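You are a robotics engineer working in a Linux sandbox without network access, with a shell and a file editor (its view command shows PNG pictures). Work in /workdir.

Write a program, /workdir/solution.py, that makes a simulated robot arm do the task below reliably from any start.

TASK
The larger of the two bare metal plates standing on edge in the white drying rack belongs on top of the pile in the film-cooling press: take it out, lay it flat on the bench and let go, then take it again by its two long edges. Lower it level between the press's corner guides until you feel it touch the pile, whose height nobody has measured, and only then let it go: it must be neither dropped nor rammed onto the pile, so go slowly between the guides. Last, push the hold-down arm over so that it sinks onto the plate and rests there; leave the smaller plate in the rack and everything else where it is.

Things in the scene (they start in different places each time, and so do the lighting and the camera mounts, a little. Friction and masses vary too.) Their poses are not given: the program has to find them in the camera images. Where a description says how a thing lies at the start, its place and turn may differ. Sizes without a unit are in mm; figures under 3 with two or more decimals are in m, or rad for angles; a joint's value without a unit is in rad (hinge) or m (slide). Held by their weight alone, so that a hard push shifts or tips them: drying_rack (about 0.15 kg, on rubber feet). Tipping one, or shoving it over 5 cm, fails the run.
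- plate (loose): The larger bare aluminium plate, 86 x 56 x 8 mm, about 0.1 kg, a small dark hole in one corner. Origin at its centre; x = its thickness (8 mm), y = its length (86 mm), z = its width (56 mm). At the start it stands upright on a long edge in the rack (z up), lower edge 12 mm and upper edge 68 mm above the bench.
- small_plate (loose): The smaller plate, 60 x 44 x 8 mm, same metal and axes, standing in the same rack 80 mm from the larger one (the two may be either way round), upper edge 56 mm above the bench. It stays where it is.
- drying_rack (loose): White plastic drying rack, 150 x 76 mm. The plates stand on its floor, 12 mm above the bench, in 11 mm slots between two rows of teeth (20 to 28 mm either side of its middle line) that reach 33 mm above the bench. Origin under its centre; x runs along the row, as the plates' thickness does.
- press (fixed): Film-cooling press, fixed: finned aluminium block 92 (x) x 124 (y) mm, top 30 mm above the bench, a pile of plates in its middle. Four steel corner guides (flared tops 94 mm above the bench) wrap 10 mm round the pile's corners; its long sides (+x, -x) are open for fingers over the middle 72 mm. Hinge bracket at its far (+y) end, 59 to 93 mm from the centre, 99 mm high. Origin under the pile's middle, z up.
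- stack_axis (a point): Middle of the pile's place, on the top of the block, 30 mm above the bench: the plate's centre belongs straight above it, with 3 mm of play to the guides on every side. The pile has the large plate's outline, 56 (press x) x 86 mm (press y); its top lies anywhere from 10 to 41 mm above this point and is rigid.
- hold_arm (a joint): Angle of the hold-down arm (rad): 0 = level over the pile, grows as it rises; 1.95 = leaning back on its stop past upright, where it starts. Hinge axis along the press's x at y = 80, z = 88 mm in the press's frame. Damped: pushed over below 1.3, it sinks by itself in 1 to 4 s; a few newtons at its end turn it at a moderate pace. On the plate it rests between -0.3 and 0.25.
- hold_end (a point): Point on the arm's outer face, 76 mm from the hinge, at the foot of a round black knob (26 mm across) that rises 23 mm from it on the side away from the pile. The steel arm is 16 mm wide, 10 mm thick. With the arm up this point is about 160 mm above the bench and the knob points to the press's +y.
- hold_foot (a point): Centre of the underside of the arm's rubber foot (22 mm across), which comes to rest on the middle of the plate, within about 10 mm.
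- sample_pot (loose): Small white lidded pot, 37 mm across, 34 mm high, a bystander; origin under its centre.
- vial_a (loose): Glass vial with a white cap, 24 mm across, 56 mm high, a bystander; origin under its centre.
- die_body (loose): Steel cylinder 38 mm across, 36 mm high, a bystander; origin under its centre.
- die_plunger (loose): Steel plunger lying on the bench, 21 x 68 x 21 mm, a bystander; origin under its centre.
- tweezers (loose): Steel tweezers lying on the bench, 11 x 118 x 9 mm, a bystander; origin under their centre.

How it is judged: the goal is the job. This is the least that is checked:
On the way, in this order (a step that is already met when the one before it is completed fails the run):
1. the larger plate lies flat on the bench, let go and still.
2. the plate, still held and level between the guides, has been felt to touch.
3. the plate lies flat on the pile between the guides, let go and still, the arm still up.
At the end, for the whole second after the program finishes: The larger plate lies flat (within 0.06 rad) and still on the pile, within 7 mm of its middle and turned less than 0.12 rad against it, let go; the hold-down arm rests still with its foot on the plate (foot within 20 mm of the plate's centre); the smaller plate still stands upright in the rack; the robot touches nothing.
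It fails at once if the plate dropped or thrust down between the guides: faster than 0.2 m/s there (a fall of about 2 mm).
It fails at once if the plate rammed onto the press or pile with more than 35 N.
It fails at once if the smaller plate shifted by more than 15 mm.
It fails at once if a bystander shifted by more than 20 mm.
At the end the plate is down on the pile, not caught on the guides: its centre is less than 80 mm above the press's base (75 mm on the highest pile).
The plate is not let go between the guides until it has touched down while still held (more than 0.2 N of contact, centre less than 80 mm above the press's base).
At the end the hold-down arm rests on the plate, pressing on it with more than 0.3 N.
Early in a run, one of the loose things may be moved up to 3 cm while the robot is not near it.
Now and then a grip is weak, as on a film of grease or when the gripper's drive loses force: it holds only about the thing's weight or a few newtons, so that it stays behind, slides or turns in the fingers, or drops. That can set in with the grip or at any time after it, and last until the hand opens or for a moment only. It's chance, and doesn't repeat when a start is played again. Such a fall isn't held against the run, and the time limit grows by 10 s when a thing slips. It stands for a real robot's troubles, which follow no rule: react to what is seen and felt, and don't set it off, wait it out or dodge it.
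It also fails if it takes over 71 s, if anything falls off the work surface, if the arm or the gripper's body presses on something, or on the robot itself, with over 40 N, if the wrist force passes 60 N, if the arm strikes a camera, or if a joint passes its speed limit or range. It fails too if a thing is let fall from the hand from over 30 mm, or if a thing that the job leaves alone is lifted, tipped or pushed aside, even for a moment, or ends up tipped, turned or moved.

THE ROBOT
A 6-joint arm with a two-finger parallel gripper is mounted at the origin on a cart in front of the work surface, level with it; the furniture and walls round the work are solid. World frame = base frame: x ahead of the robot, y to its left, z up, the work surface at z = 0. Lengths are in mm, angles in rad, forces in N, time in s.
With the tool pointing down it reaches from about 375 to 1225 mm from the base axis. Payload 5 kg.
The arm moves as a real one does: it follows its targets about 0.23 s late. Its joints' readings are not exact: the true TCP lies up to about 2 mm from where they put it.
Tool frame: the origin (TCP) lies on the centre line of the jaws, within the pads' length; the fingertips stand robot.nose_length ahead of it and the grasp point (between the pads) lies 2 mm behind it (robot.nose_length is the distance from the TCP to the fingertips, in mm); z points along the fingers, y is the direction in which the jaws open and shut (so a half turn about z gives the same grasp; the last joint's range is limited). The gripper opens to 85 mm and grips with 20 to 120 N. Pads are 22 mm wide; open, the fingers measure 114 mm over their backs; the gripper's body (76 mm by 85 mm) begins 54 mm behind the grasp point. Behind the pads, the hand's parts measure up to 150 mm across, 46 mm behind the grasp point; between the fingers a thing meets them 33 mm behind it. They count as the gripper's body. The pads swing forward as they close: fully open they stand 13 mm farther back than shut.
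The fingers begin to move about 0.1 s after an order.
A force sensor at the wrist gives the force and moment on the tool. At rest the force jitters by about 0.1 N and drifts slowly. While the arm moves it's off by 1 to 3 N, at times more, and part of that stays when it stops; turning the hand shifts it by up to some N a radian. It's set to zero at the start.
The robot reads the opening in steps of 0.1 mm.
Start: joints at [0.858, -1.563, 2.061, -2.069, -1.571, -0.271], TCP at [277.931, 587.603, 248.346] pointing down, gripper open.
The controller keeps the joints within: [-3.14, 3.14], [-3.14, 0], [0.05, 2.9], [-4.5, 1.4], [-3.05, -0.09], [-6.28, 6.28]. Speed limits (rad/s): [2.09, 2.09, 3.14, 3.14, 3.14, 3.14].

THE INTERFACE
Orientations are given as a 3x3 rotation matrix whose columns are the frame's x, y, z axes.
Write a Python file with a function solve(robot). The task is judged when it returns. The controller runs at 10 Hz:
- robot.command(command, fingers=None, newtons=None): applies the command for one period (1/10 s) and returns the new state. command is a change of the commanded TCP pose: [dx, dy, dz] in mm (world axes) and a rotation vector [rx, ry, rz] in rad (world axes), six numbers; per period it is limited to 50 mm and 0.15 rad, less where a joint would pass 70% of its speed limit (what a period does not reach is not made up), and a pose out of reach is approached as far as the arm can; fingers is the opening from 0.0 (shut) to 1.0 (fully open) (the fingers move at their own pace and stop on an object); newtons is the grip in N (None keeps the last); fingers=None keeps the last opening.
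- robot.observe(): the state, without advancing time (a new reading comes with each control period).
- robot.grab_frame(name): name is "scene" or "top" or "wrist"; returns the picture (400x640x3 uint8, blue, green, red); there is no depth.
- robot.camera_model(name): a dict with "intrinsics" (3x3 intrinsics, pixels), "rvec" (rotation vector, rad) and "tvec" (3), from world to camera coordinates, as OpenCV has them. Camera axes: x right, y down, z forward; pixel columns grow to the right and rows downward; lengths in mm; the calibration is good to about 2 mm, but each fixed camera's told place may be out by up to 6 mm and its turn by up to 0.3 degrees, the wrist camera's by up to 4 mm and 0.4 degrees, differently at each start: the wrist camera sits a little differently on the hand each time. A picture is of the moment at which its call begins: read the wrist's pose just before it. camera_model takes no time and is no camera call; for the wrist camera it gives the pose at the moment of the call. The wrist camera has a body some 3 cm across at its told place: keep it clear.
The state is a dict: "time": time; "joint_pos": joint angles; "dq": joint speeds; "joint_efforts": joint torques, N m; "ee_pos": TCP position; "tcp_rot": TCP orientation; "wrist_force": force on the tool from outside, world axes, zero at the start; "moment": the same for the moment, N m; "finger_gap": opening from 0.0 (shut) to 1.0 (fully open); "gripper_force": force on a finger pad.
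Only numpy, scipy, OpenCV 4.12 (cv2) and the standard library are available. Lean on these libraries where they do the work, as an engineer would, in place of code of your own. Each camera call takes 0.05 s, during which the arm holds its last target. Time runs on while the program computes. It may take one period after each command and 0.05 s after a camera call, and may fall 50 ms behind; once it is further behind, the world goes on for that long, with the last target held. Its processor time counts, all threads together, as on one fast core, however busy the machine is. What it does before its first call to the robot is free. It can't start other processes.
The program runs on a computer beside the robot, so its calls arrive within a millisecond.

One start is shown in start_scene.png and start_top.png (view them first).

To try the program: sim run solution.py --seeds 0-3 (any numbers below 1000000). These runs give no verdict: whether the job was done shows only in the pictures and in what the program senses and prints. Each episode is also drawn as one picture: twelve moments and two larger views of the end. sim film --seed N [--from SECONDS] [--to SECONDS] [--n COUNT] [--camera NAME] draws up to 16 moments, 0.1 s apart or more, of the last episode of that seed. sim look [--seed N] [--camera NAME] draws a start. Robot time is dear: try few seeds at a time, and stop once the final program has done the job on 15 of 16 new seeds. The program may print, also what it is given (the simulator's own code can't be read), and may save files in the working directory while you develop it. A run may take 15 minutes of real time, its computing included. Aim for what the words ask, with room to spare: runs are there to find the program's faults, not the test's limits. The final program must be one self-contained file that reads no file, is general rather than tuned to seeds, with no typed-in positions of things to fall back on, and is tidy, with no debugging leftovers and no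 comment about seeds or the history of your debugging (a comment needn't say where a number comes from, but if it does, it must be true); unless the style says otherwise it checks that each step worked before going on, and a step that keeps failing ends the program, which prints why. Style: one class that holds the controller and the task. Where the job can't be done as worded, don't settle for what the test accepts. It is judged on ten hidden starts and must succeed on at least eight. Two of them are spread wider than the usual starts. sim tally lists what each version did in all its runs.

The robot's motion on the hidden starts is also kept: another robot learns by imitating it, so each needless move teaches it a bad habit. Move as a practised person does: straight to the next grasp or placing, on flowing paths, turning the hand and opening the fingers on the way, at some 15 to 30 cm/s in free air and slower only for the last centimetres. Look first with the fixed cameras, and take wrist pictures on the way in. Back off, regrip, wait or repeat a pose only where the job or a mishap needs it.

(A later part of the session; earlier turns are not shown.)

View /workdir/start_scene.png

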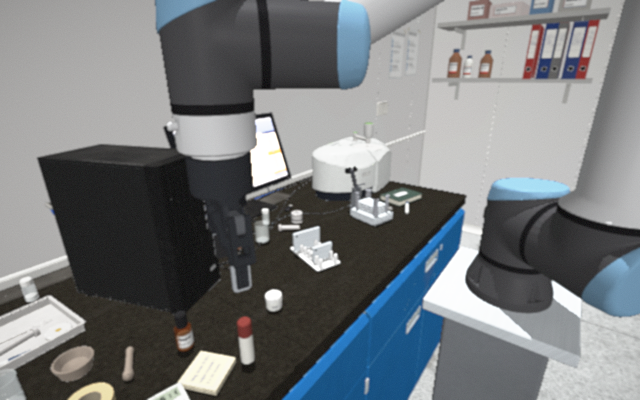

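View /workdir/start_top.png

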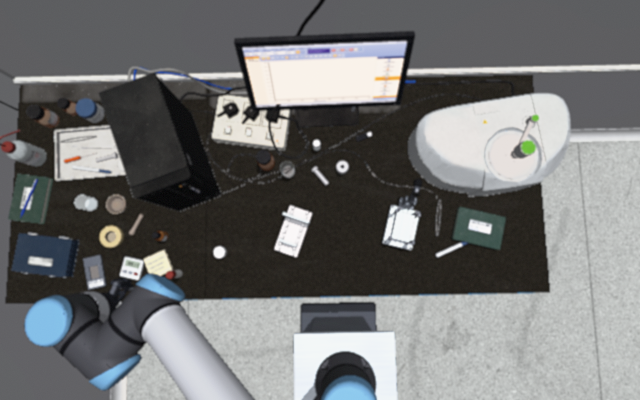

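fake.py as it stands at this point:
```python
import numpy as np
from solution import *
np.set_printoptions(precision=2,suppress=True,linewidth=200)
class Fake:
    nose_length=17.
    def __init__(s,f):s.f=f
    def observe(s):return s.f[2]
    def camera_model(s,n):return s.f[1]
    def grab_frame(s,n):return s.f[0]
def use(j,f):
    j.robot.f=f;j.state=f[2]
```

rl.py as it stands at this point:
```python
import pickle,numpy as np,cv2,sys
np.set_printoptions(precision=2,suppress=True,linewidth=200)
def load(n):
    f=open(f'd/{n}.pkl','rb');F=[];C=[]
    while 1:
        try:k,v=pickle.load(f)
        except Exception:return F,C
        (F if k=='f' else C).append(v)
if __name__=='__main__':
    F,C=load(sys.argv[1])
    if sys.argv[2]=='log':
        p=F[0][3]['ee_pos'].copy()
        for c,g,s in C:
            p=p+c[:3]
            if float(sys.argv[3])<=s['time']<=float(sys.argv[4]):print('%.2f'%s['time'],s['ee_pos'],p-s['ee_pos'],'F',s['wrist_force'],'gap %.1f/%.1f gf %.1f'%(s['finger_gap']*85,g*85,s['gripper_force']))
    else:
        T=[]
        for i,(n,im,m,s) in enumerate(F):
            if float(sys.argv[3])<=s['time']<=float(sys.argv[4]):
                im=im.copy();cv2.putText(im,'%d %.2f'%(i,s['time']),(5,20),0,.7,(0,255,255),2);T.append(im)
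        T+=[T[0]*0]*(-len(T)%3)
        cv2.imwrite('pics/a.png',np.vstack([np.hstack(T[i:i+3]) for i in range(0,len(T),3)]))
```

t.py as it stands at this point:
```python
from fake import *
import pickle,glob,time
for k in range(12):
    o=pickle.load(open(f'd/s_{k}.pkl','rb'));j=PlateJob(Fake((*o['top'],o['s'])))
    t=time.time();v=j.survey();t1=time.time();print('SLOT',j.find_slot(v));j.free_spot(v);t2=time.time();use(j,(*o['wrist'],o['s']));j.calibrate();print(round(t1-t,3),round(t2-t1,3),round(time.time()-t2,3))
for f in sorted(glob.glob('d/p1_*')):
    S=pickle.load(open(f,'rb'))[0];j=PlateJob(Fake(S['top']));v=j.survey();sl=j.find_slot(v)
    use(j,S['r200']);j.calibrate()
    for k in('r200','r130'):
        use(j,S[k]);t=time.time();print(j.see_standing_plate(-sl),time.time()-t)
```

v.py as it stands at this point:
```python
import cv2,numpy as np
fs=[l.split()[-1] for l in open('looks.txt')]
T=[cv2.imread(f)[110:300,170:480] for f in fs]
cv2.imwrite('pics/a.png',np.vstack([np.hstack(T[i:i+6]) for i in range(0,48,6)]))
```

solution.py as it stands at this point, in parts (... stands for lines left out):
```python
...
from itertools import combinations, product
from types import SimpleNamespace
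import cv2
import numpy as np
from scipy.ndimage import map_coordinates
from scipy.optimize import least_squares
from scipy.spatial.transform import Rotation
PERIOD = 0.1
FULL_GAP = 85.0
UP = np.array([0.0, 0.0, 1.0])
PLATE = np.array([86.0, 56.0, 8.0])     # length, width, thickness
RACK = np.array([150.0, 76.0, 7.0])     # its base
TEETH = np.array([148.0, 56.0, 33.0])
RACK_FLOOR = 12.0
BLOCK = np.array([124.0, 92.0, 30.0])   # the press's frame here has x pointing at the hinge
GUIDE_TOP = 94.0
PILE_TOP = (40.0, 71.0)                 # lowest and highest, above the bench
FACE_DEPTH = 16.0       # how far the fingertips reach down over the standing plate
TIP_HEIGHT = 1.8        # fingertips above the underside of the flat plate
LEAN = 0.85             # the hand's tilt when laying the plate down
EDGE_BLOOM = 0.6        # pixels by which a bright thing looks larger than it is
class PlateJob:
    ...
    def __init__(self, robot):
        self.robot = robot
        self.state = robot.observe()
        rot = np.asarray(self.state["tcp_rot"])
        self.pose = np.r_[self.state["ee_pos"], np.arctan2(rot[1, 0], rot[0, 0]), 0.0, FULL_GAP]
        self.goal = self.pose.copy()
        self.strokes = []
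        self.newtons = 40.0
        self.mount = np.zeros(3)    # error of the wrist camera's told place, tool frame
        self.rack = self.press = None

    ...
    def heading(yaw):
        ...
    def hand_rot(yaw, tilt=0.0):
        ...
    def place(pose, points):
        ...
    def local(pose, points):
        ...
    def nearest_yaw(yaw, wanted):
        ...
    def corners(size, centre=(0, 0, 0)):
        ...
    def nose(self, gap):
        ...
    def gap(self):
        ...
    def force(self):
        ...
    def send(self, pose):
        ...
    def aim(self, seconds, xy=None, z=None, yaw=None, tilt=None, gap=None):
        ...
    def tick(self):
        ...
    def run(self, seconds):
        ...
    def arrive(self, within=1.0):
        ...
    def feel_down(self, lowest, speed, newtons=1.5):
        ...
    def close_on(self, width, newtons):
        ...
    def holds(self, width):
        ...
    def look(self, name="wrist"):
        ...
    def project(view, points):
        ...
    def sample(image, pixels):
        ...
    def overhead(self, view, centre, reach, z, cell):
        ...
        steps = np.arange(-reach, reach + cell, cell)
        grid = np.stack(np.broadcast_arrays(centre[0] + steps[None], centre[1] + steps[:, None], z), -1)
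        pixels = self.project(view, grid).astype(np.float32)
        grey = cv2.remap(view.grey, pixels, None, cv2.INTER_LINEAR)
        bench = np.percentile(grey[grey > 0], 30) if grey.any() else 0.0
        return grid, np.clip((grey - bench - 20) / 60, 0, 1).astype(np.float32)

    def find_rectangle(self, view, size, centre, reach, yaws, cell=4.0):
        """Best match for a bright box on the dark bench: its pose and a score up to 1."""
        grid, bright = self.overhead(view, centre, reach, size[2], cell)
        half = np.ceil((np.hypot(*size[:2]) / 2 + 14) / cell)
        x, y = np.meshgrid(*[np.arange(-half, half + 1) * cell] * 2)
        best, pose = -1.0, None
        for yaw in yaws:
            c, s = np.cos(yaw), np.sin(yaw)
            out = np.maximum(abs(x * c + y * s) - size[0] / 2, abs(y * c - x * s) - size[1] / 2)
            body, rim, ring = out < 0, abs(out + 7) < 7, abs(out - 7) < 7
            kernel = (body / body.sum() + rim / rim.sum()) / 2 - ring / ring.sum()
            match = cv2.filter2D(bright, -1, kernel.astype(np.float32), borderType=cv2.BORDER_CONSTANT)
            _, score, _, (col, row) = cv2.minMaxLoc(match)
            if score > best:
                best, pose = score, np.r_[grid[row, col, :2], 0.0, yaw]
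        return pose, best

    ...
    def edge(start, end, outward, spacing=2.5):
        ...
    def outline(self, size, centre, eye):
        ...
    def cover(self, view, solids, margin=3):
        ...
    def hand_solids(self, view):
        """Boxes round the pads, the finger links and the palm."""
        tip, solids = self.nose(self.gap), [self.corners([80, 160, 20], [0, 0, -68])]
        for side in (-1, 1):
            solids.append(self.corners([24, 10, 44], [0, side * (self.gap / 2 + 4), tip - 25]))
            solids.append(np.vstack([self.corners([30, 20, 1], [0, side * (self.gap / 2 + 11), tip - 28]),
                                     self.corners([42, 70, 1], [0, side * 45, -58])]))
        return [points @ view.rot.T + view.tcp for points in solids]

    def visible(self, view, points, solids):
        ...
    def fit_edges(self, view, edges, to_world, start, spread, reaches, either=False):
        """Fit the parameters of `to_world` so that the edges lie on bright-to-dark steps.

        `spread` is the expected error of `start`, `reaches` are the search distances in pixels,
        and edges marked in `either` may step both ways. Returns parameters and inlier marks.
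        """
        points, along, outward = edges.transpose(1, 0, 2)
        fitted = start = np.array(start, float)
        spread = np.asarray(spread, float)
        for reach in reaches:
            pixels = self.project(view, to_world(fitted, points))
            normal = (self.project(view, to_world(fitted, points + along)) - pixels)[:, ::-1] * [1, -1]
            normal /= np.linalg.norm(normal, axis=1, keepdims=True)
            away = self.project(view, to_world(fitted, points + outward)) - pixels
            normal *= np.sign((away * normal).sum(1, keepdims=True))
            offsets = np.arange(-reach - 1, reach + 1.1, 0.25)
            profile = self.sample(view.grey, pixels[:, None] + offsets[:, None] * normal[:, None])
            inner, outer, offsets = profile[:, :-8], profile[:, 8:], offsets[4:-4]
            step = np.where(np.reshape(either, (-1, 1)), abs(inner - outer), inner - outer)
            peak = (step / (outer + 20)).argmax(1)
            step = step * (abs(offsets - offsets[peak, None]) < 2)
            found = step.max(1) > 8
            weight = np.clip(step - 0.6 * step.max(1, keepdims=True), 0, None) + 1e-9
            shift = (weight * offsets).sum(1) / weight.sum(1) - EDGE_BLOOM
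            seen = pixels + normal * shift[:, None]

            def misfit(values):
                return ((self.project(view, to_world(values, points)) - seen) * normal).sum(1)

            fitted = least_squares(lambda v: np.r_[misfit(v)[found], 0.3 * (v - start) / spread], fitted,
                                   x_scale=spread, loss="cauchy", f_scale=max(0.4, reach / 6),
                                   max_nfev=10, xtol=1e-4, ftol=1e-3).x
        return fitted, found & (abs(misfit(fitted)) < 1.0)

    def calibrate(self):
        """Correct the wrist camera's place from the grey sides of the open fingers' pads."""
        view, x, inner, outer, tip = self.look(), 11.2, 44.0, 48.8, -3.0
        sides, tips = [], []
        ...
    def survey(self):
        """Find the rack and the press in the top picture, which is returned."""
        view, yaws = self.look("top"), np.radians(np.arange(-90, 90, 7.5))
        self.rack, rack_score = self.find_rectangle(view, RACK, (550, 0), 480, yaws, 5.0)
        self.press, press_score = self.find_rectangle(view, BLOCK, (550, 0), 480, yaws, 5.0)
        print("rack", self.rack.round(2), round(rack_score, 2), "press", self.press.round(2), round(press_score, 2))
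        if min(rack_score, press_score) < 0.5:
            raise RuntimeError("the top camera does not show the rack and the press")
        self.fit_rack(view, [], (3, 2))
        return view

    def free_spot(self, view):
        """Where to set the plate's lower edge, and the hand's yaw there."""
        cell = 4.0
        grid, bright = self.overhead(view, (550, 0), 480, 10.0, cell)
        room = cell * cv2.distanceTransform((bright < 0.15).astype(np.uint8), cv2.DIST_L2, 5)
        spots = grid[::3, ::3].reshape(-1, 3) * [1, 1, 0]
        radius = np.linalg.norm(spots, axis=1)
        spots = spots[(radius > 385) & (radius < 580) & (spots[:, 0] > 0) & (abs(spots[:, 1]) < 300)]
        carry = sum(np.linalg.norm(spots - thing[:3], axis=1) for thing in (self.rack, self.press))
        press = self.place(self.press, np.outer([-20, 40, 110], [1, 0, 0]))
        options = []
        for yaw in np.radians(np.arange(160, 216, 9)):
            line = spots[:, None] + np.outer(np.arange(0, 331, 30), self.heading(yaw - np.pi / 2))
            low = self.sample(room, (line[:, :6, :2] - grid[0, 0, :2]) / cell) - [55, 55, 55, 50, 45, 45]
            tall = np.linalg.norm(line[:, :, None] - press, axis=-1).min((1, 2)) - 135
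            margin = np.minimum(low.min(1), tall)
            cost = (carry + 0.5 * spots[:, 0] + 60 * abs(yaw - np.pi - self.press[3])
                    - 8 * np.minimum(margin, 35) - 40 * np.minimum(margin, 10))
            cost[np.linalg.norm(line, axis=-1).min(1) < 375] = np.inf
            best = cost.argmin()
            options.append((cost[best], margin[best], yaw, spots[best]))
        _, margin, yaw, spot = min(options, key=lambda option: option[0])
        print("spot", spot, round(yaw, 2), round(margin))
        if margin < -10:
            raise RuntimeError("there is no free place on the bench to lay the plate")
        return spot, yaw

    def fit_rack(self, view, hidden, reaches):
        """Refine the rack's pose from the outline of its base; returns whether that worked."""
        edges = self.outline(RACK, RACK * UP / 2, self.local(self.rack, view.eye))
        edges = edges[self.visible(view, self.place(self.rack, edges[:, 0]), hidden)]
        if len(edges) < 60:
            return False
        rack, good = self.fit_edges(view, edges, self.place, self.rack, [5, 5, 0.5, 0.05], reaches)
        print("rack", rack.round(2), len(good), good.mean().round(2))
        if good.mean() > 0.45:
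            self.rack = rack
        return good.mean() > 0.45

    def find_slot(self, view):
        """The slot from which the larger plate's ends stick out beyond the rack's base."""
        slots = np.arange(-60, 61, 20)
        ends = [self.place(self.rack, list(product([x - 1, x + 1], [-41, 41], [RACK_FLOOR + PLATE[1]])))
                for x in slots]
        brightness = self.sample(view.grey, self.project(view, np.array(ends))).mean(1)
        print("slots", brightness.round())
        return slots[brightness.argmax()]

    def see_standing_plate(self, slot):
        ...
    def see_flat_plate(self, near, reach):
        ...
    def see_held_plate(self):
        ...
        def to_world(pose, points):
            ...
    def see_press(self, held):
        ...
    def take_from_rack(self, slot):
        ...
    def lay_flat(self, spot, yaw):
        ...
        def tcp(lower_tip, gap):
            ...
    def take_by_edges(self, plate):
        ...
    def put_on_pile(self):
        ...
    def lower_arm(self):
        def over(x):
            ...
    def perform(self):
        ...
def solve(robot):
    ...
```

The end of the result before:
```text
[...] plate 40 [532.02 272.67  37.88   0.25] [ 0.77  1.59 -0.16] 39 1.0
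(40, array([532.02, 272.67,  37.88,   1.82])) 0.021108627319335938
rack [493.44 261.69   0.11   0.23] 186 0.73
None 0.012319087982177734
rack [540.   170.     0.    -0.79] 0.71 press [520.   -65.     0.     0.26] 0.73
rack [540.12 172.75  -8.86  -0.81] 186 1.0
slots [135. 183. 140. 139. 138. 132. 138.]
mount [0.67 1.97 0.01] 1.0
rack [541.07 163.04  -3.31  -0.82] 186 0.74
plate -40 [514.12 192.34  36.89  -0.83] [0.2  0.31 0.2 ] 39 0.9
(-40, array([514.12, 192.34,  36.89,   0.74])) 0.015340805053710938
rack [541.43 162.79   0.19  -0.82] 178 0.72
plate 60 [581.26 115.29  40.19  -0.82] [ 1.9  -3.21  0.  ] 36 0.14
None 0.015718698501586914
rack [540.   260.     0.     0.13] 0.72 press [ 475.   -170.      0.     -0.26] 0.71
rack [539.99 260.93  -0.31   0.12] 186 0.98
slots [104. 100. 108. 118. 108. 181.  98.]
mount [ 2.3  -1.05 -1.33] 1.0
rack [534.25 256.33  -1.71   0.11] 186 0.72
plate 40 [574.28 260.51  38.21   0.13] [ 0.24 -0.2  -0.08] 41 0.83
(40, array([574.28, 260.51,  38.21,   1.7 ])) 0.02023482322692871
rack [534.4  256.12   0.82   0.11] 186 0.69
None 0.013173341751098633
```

```bash
cd /workdir; python3 - <<'E'
s=open('solution.py').read()
s=s.replace('''            fitted = least_squares(lambda v: np.r_[misfit(v)[found], 0.3 * (v - start) / spread], fitted,
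                                   x_scale=spread, loss="cauchy", f_scale=max(0.4, reach / 6),
                                   max_nfev=10, xtol=1e-4, ftol=1e-3).x
''','''            def cost(values, scale=max(0.4, reach / 8)):
                robust = scale * np.sqrt(np.log1p((misfit(values)[found] / scale) ** 2))
                return np.r_[robust * np.sign(misfit(values)[found]), 0.3 * (values - start) / spread]

            fitted = least_squares(cost, fitted, x_scale=spread, max_nfev=12, xtol=1e-7, ftol=1e-3).x
''')
s=s.replace('''                robust = scale * np.sqrt(np.log1p((misfit(values)[found] / scale) ** 2))
                return np.r_[robust * np.sign(misfit(values)[found]), 0.3 * (values - start) / spread]
''','''                error = misfit(values)[found] / scale
                cauchy = scale * np.sign(error) * np.sqrt(np.log1p(error**2))
                return np.r_[cauchy, 0.3 * (values - start) / spread]
''')
s=s.replace("def find_rectangle(self, view, size, centre, reach, yaws, cell=4.0):","def find_rectangle(self, view, size, centre, reach, yaws, cell, avoid=()):")
s=s.replace('''        best, pose = -1.0, None
''','''        allowed = np.ones(bright.shape, np.uint8)
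        for thing in avoid:
            allowed[np.linalg.norm(grid[..., :2] - thing[:2], axis=-1) < 60] = 0
        best, pose = -1.0, None
''').replace("cv2.minMaxLoc(match)","cv2.minMaxLoc(match, allowed)")
s=s.replace("BLOCK, (550, 0), 480, yaws, 5.0)","BLOCK, (550, 0), 480, yaws, 5.0, [self.rack])")
s=s.replace("[5, 5, 0.5, 0.05], reaches","[5, 5, 0.1, 0.05], reaches")
s=s.replace("        self.rack = self.press = None\n","        self.home = self.pose[:3] * [1, 1, 0]\n        self.rack = self.press = None\n")
s=s.replace("np.arange(160, 216, 9)","np.arange(140, 226, 8)").replace("radius > 385","radius > 378")
s=s.replace('''            cost[np.linalg.norm(line, axis=-1).min(1) < 375] = np.inf
''','''            # Tall furniture may stand beyond the line along which the hand came to the rack.
            wrist = line[:, 8]
            beyond = np.cross(self.rack[:3] - self.home, wrist - self.home)[:, 2] > 0
            cost[beyond | (np.linalg.norm(wrist, axis=1) < 375)] = np.inf
''')
open('solution.py','w').write(s)
E
cat > t.py <<'E'
from fake import *
import pickle,glob,time,io,contextlib
o=pickle.load(open('d/s_4.pkl','rb'));T=[]
for l in open('looks.txt'):
    im=cv2.imread(l.split()[-1]);m=dict(o['top'][1]);j=PlateJob(Fake((im,m,o['s'])))
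    b=io.StringIO()
    with contextlib.redirect_stdout(b):
        v=j.survey();sl=j.find_slot(v)
        try:sp,yaw=j.free_spot(v)
        except RuntimeError:print('NOSPOT')
    print(' | '.join(b.getvalue().split('\n')[i] for i in (0,2,3)))
    P=lambda p:tuple(j.project(v,p).round().astype(int))
    cv2.line(im,P(sp),P(sp+j.heading(yaw-np.pi/2)*150),(0,255,0),2);cv2.line(im,P(sp),P(sp+j.heading(yaw-np.pi/2)*240),(0,255,0),1)
    cv2.circle(im,P(j.place(j.rack,[sl,0,40])),3,(0,0,255),-1);cv2.line(im,P(j.press[:3]),P(j.place(j.press,[90,0,0])),(255,0,0),2)
    T.append(im[110:300,170:480])
cv2.imwrite('pics/a.png',np.vstack([np.hstack(T[i:i+6]) for i in range(0,48,6)]))
T=[]
S=pickle.load(open(sorted(glob.glob('d/p1_*'))[0],'rb'))[0];j=PlateJob(Fake(S['r200']));j.calibrate()
import rl
for f in [S['r130'],S['p135'],S['closed'],rl.load('r_48405')[0][3][1:]]:
    use(j,f);v=j.look();im=f[0].copy();c=j.cover(v,j.hand_solids(v));im[...,2]=np.maximum(im[...,2],c*100);T.append(im)
cv2.imwrite('pics/b.png',np.vstack([np.hstack(T[:2]),np.hstack(T[2:])]))
E
OMP_NUM_THREADS=1 python3 t.py
```

View /workdir/pics/a.png

View /workdir/pics/b.png

```text
rack [540. 170.   0.   0.] 0.81 press [ 535.   -130.      0.     -0.26] 0.77 | slots [100. 119. 123. 132.  94. 185. 119.] | spot [406.  12.   0.] 3.42 37
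rack [470.   215.     0.    -0.39] 0.78 press [540. -80.   0.   0.] 0.84 | slots [135. 134. 137. 137. 138. 186. 138.] | spot [382.   0.   0.] 3.28 19
rack [500.    95.     0.    -0.52] 0.77 press [ 430.   -225.      0.     -0.13] 0.78 | slots [109. 173. 108. 108. 107.  99. 107.] | spot [382. -72.   0.] 3.28 18
rack [450.   355.     0.     0.26] 0.76 press [ 495.   -240.      0.      0.13] 0.69 | slots [135. 189. 126. 133. 117. 124. 109.] | spot [394.  60.   0.] 3.28 42
rack [550.   150.     0.     0.52] 0.69 press [ 515.   -215.      0.     -0.26] 0.68 | slots [ 79.  86.  89.  86.  75. 183.  77.] | spot [430. -48.   0.] 3.42 40
rack [600.   290.     0.     0.26] 0.73 press [ 480. -220.    0.    0.] 0.76 | slots [127. 197. 141. 142. 132. 136.  86.] | spot [466. -48.   0.] 3.14 37
rack [ 995.   -315.      0.     -1.57] 0.79 press [ 500. -180.    0.    0.] 0.75 | slots [208. 208. 207. 205. 205. 205. 204.] | spot [514. -12.   0.] 3.14 35
rack [485.   230.     0.     0.13] 0.77 press [ 505.   -255.      0.      0.13] 0.69 | slots [126. 132. 132. 136. 115. 188. 126.] | spot [442. -60.   0.] 3.28 43
rack [550.   250.     0.    -0.26] 0.71 press [ 600.   -145.      0.     -0.13] 0.7 | slots [142. 203. 142. 130. 136. 111. 127.] | spot [466. -12.   0.] 3.0 37
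rack [445.   245.     0.     0.26] 0.7 press [465.   -60.     0.    -0.13] 0.69 | slots [137. 121. 138. 140. 140. 202. 136.] | spot [394.  72.   0.] 3.7 0
rack [475.   335.     0.     0.13] 0.76 press [ 420. -170.    0.    0.] 0.76 | slots [109. 108. 120. 113. 111. 170. 116.] | spot [382.   0.   0.] 3.14 36
rack [455. 245.   0.   0.] 0.73 press [ 545.   -270.      0.      0.13] 0.6 | slots [145. 146. 146. 143. 143. 193. 115.] | spot [430. -24.   0.] 3.28 38
rack [560.   230.     0.     0.13] 0.76 press [ 480.   -165.      0.     -0.26] 0.72 | slots [119. 187. 117. 121. 115. 117. 102.] | spot [394.   0.   0.] 3.0 37
rack [480.   175.     0.     0.39] 0.77 press [ 495. -195.    0.    0.] 0.8 | slots [116. 173. 111. 111. 108. 106. 103.] | spot [370. -84.   0.] 3.14 17
rack [525.   120.     0.    -0.52] 0.75 press [ 490. -255.    0.    0.] 0.69 | slots [115. 171. 114. 114. 117. 110. 120.] | spot [406. -96.   0.] 3.28 36
rack [525. 145.   0.   0.] 0.76 press [ 580.   -120.      0.      0.13] 0.73 | slots [111. 111. 120. 114. 107. 176. 102.] | spot [418. -24.   0.] 3.56 34
rack [535.   170.     0.    -0.26] 0.75 press [ 490.   -180.      0.      0.26] 0.7 | slots [131. 177. 137. 132. 132. 134. 132.] | spot [418. -24.   0.] 3.42 35
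rack [535.   230.     0.    -0.13] 0.77 press [ 505.   -230.      0.     -0.13] 0.75 | slots [146. 142. 138. 144. 143. 186. 137.] | spot [466. -48.   0.] 3.0 45
rack [465.   350.     0.     0.52] 0.81 press [ 480.   -235.      0.     -0.26] 0.71 | slots [101. 168. 135. 145. 125. 138.  83.] | spot [406. -12.   0.] 2.86 44
rack [475.   150.     0.     0.26] 0.75 press [445.   -75.     0.    -0.26] 0.74 | slots [ 96.  98.  98. 101.  91. 182.  92.] | spot [358. 228.   0.] 3.28 4
rack [550.   175.     0.     0.39] 0.75 press [ 560. -145.    0.    0.] 0.74 | slots [ 93.  91.  91.  95.  83. 164.  86.] | spot [430.   0.   0.] 3.42 35
rack [ 995.   -410.      0.     -1.57] 0.8 press [ 460. -115.    0.    0.] 0.81 | slots [179. 179. 180. 180. 181. 181. 183.] | spot [382.  48.   0.] 3.14 38
rack [560.   120.     0.     0.39] 0.75 press [ 440.   -130.      0.     -0.13] 0.73 | slots [ 88. 178.  82.  91.  85.  84.  78.] | spot [382.  48.   0.] 3.14 35
rack [515.   165.     0.    -0.13] 0.79 press [ 490.   -210.      0.     -0.26] 0.75 | slots [ 79. 151.  83.  83.  90.  93. 104.] | spot [382. -60.   0.] 2.44 28
rack [510.   175.     0.     0.13] 0.76 press [ 380.   -235.      0.      0.13] 0.68 | slots [102. 197. 111. 109. 104. 110. 108.] | spot [382. -60.   0.] 3.28 39
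rack [570.   180.     0.    -0.65] 0.78 press [ 560.   -165.      0.     -0.26] 0.74 | slots [144. 132. 146. 147. 145. 168. 145.] | spot [466.   0.   0.] 3.42 36
rack [540.   185.     0.    -0.39] 0.71 press [ 500.   -145.      0.      0.26] 0.7 | slots [140. 104. 140. 139. 136. 173. 135.] | spot [418.  12.   0.] 3.42 38
rack [535.   280.     0.    -0.13] 0.73 press [ 515.   -220.      0.      0.26] 0.69 | slots [151. 137. 148. 146. 147. 185. 146.] | spot [454.   0.   0.] 3.42 69
rack [510.   330.     0.     0.26] 0.79 press [ 595. -140.    0.    0.] 0.68 | slots [132. 143. 131. 127. 127.  92. 132.] | spot [478.  48.   0.] 3.14 35
rack [490. 280.   0.   0.] 0.72 press [ 550.   -215.      0.      0.13] 0.72 | slots [133. 192. 143. 138. 144. 141. 140.] | spot [454.   0.   0.] 3.28 46
rack [600.   135.     0.    -0.79] 0.72 press [ 485. -195.    0.    0.] 0.72 | slots [141. 143. 145. 141. 133. 205. 144.] | spot [454. -24.   0.] 3.28 36
rack [550.   285.     0.     0.52] 0.78 press [ 550.   -195.      0.     -0.26] 0.75 | slots [124. 128. 129. 126.  80. 176.  71.] | spot [478. -12.   0.] 2.86 41
rack [595.   245.     0.    -0.52] 0.8 press [ 485.   -205.      0.      0.13] 0.73 | slots [104. 147. 110. 108. 114. 141. 146.] | spot [466. -36.   0.] 3.28 37
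rack [470.   275.     0.     0.13] 0.8 press [ 480. -170.    0.    0.] 0.78 | slots [148. 184. 152. 149. 147. 143. 145.] | spot [418.   0.   0.] 3.14 35
rack [440.   260.     0.    -0.39] 0.75 press [ 425.   -150.      0.      0.13] 0.65 | slots [116. 146. 118. 139. 141. 144. 144.] | spot [418.  24.   0.] 3.56 36
rack [490.   255.     0.     0.13] 0.83 press [ 565.   -125.      0.      0.26] 0.78 | slots [131. 154. 115. 116. 114. 106.  92.] | spot [406. -24.   0.] 3.28 34
rack [520.   150.     0.     0.39] 0.77 press [ 530.   -210.      0.     -0.13] 0.75 | slots [ 84. 157.  80.  83.  83.  84.  76.] | spot [382. -96.   0.] 3.14 35
rack [550.    95.     0.    -0.26] 0.72 press [ 535. -190.    0.    0.] 0.69 | slots [104.  93. 110. 104. 105. 180. 104.] | spot [406. -60.   0.] 3.28 35
rack [ 995.   -410.      0.     -1.57] 0.75 press [ 535.   -215.      0.      0.26] 0.74 | slots [175. 176. 176. 174. 174. 173. 172.] | spot [502. -48.   0.] 3.42 37
rack [485.   140.     0.    -0.13] 0.8 press [505.   -75.     0.    -0.26] 0.74 | slots [102. 184. 104. 118. 111.  90. 118.] | spot [346. 180.   0.] 3.14 11
rack [490.   240.     0.     0.26] 0.74 press [615.   -75.     0.    -0.26] 0.72 | slots [133. 129. 117. 100. 100. 197. 129.] | spot [430. -36.   0.] 2.86 34
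rack [ 995.   -410.      0.     -1.57] 0.79 press [465.   -75.     0.    -0.26] 0.77 | slots [169. 169. 160. 157. 154. 146. 142.] | spot [346. 264.   0.] 3.28 4
rack [525.   160.     0.     0.13] 0.75 press [ 415.   -180.      0.      0.26] 0.71 | slots [115. 115. 120. 118. 116. 185. 108.] | spot [382. -12.   0.] 3.28 38
rack [535.    80.     0.    -0.92] 0.77 press [540.   -75.     0.     0.13] 0.75 | slots [129. 175. 124. 123. 128. 122. 122.] | spot [382.  12.   0.] 3.14 25
rack [570.   240.     0.    -0.39] 0.77 press [ 505.   -220.      0.     -0.26] 0.76 | slots [141. 131. 143. 142. 140. 193. 146.] | spot [478. -36.   0.] 2.86 39
rack [585. 180.   0.   0.] 0.75 press [535.   -85.     0.    -0.26] 0.75 | slots [113. 120. 115. 111. 114. 158.  92.] | spot [418.  60.   0.] 3.14 36
rack [475.   275.     0.    -0.52] 0.82 press [ 515.   -170.      0.     -0.13] 0.8 | slots [ 89. 142. 138. 139. 139. 139. 138.] | spot [418.   0.   0.] 3.0 40
rack [450.   370.     0.     0.39] 0.72 press [ 500. -160.    0.    0.] 0.76 | slots [137. 173. 137. 134. 130. 128. 119.] | spot [394.   0.   0.] 3.14 37
mount [ 1.24 -2.03  0.88] 0.93
```

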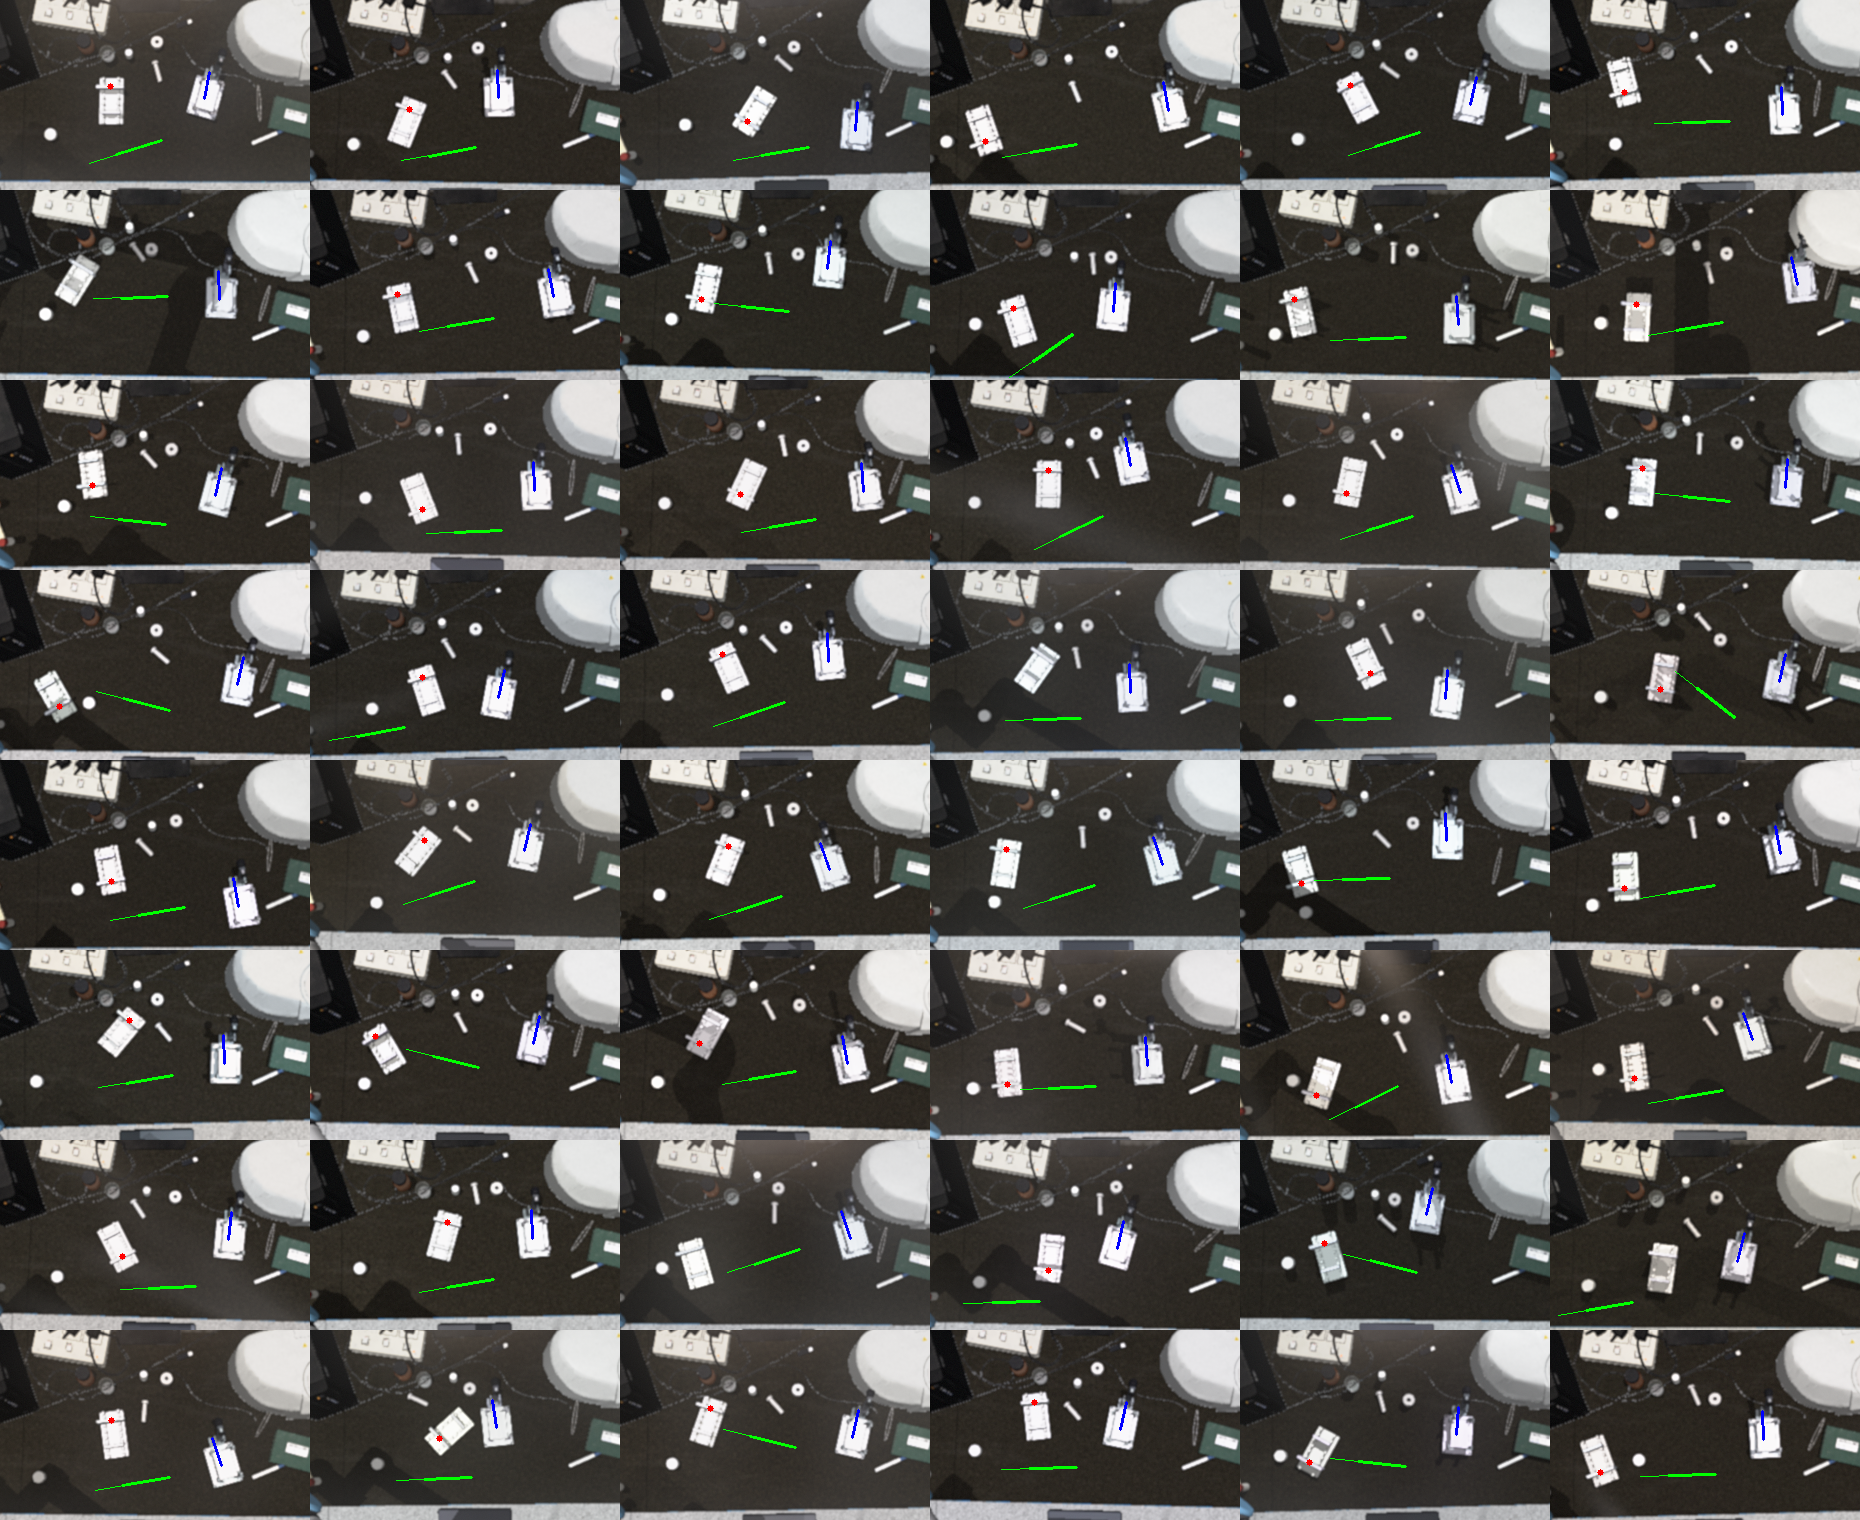

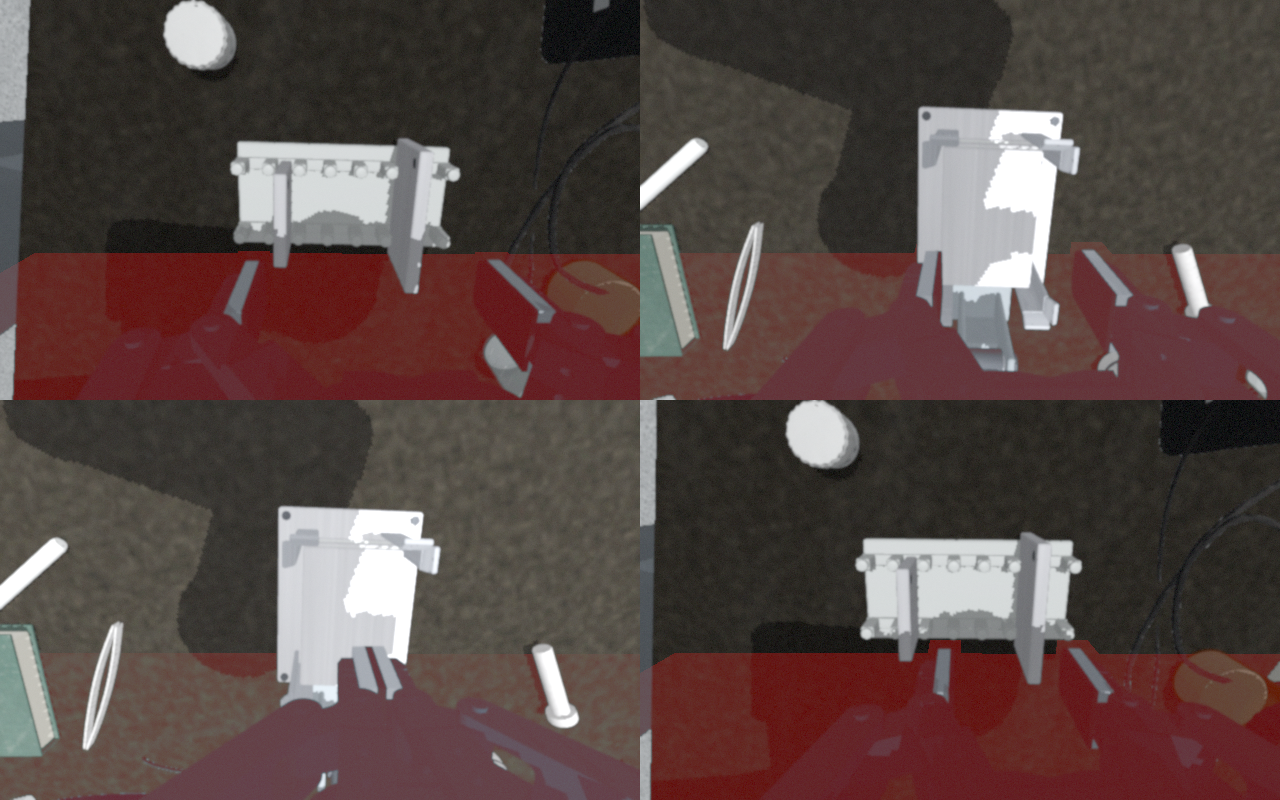

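```bash
cd /workdir; python3 - <<'E'
s=open('solution.py').read()
s=s.replace("borderType=cv2.BORDER_CONSTANT","borderType=cv2.BORDER_REPLICATE")
s=s.replace("allowed = np.ones(bright.shape, np.uint8)","allowed = (np.linalg.norm(grid[..., :2] - centre[:2], axis=-1) < reach - 40).astype(np.uint8)")
s=s.replace("self.corners([80, 160, 20], [0, 0, -68])","self.corners([64, 120, 10], [0, 0, -88])")
s=s.replace("self.corners([24, 10, 44], [0, side * (self.gap / 2 + 4), tip - 25])","self.corners([23, 9, 40], [0, side * (self.gap / 2 + 4), tip - 25])")
s=s.replace("self.corners([30, 20, 1], [0, side * (self.gap / 2 + 11), tip - 28])","self.corners([30, 18, 1], [0, side * (self.gap / 2 + 10), tip - 42])")
s=s.replace("self.corners([42, 70, 1], [0, side * 45, -58])","self.corners([40, 62, 1], [0, side * 36, -72])")
s=s.replace('''        brightness = self.sample(view.grey, self.project(view, np.array(ends))).mean(1)
''','''        floor = [self.place(self.rack, list(product([x - 1, x + 1], [-28, 28], [RACK_FLOOR]))) for x in slots]
        ends, floor = self.sample(view.grey, self.project(view, np.array([ends, floor]))).mean(2)
        brightness = 100 * ends / floor
''')
open('solution.py','w').write(s)
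E
OMP_NUM_THREADS=1 python3 t.py | cut -d'|' -f1,2 | sed 's/press.*|/|/'
```

View /workdir/pics/b.png

```text
rack [540. 170.   0.   0.] 0.81 | slots [44. 55. 54. 58. 45. 93. 54.] 
rack [470.   215.     0.    -0.39] 0.78 | slots [56. 59. 57. 57. 57. 83. 57.] 
rack [500.    95.     0.    -0.52] 0.77 | slots [44. 75. 44. 44. 43. 49. 43.] 
rack [450.   355.     0.     0.26] 0.76 | slots [56. 92. 53. 56. 50. 67. 47.] 
rack [550.   150.     0.     0.52] 0.69 | slots [ 33.  40.  37.  35.  32. 118.  32.] 
rack [600.   290.     0.     0.26] 0.73 | slots [ 54. 124.  59.  59.  56.  78.  43.] 
rack [575.   275.     0.    -0.52] 0.73 | slots [61. 60. 61. 62. 58. 72. 66.] 
rack [485.   230.     0.     0.13] 0.77 | slots [ 54.  64.  56.  58.  55. 103.  56.] 
rack [550.   250.     0.    -0.26] 0.71 | slots [58. 86. 58. 54. 56. 62. 52.] 
rack [445.   245.     0.     0.26] 0.7 | slots [ 57.  60.  58.  58.  58. 111.  57.] 
rack [475.   335.     0.     0.13] 0.76 | slots [ 49.  57.  51.  48.  51. 104.  50.] 
rack [455. 245.   0.   0.] 0.73 | slots [61. 64. 66. 64. 62. 85. 59.] 
rack [560.   230.     0.     0.13] 0.76 | slots [50. 97. 49. 50. 48. 64. 43.] 
rack [480.   175.     0.     0.39] 0.77 | slots [49. 75. 46. 46. 45. 48. 43.] 
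rack [525.   120.     0.    -0.52] 0.75 | slots [48. 73. 48. 48. 49. 52. 51.] 
rack [525. 145.   0.   0.] 0.76 | slots [48. 51. 50. 48. 45. 92. 44.] 
rack [535.   170.     0.    -0.26] 0.75 | slots [56. 80. 58. 56. 56. 65. 56.] 
rack [535.   230.     0.    -0.13] 0.77 | slots [60. 64. 60. 60. 60. 91. 62.] 
rack [465.   350.     0.     0.52] 0.81 | slots [ 58. 103.  60.  60.  52.  77.  36.] 
rack [475.   150.     0.     0.26] 0.75 | slots [40. 43. 41. 42. 38. 90. 38.] 
rack [550.   175.     0.     0.39] 0.75 | slots [39. 40. 38. 40. 34. 94. 36.] 
rack [545.   180.     0.    -0.65] 0.8 | slots [61. 63. 62. 61. 60. 80. 63.] 
rack [560.   120.     0.     0.39] 0.75 | slots [37. 90. 35. 38. 35. 43. 33.] 
rack [515.   165.     0.    -0.13] 0.79 | slots [41. 73. 40. 39. 45. 50. 49.] 
rack [510.   175.     0.     0.13] 0.76 | slots [43. 94. 47. 45. 45. 55. 47.] 
rack [570.   180.     0.    -0.65] 0.78 | slots [62. 68. 62. 63. 61. 73. 62.] 
rack [540.   185.     0.    -0.39] 0.71 | slots [57. 47. 57. 57. 56. 82. 56.] 
rack [535.   280.     0.    -0.13] 0.73 | slots [60. 65. 60. 60. 60. 89. 59.] 
rack [510.   330.     0.     0.26] 0.79 | slots [74. 69. 77. 67. 53. 50. 56.] 
rack [490. 280.   0.   0.] 0.72 | slots [66. 97. 61. 63. 62. 70. 62.] 
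rack [600.   135.     0.    -0.79] 0.72 | slots [58. 62. 59. 59. 56. 99. 60.] 
rack [550.   285.     0.     0.52] 0.78 | slots [ 56.  63.  56.  55.  45. 139.  31.] 
rack [595.   245.     0.    -0.52] 0.8 | slots [61. 83. 61. 61. 59. 64. 68.] 
rack [470.   275.     0.     0.13] 0.8 | slots [63. 81. 64. 64. 61. 66. 61.] 
rack [440.   260.     0.    -0.39] 0.75 | slots [57. 87. 57. 62. 58. 62. 60.] 
rack [490.   255.     0.     0.13] 0.83 | slots [56. 68. 51. 52. 49. 55. 41.] 
rack [520.   150.     0.     0.39] 0.77 | slots [35. 71. 33. 35. 35. 37. 32.] 
rack [550.    95.     0.    -0.26] 0.72 | slots [43. 43. 45. 43. 43. 94. 43.] 
rack [470.   285.     0.     0.26] 0.74 | slots [62. 69. 64. 63. 62. 96. 62.] 
rack [485.   140.     0.    -0.13] 0.8 | slots [50. 76. 48. 49. 46. 41. 49.] 
rack [490.   240.     0.     0.26] 0.74 | slots [ 64.  62.  62.  56.  56. 111.  58.] 
rack [450.   165.     0.    -0.13] 0.77 | slots [59. 51. 56. 61. 53. 87. 53.] 
rack [525.   160.     0.     0.13] 0.75 | slots [ 48.  54.  50.  49.  49. 109.  45.] 
rack [535.    80.     0.    -0.92] 0.77 | slots [53. 75. 53. 50. 52. 54. 50.] 
rack [570.   240.     0.    -0.39] 0.77 | slots [60. 63. 61. 61. 60. 90. 62.] 
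rack [585. 180.   0.   0.] 0.75 | slots [47. 55. 48. 47. 47. 93. 39.] 
rack [475.   275.     0.    -0.52] 0.82 | slots [68. 64. 68. 65. 80. 65. 66.] 
rack [450.   370.     0.     0.39] 0.72 | slots [58. 81. 59. 57. 56. 70. 51.] 
mount [ 1.24 -2.03  0.88] 0.93
```

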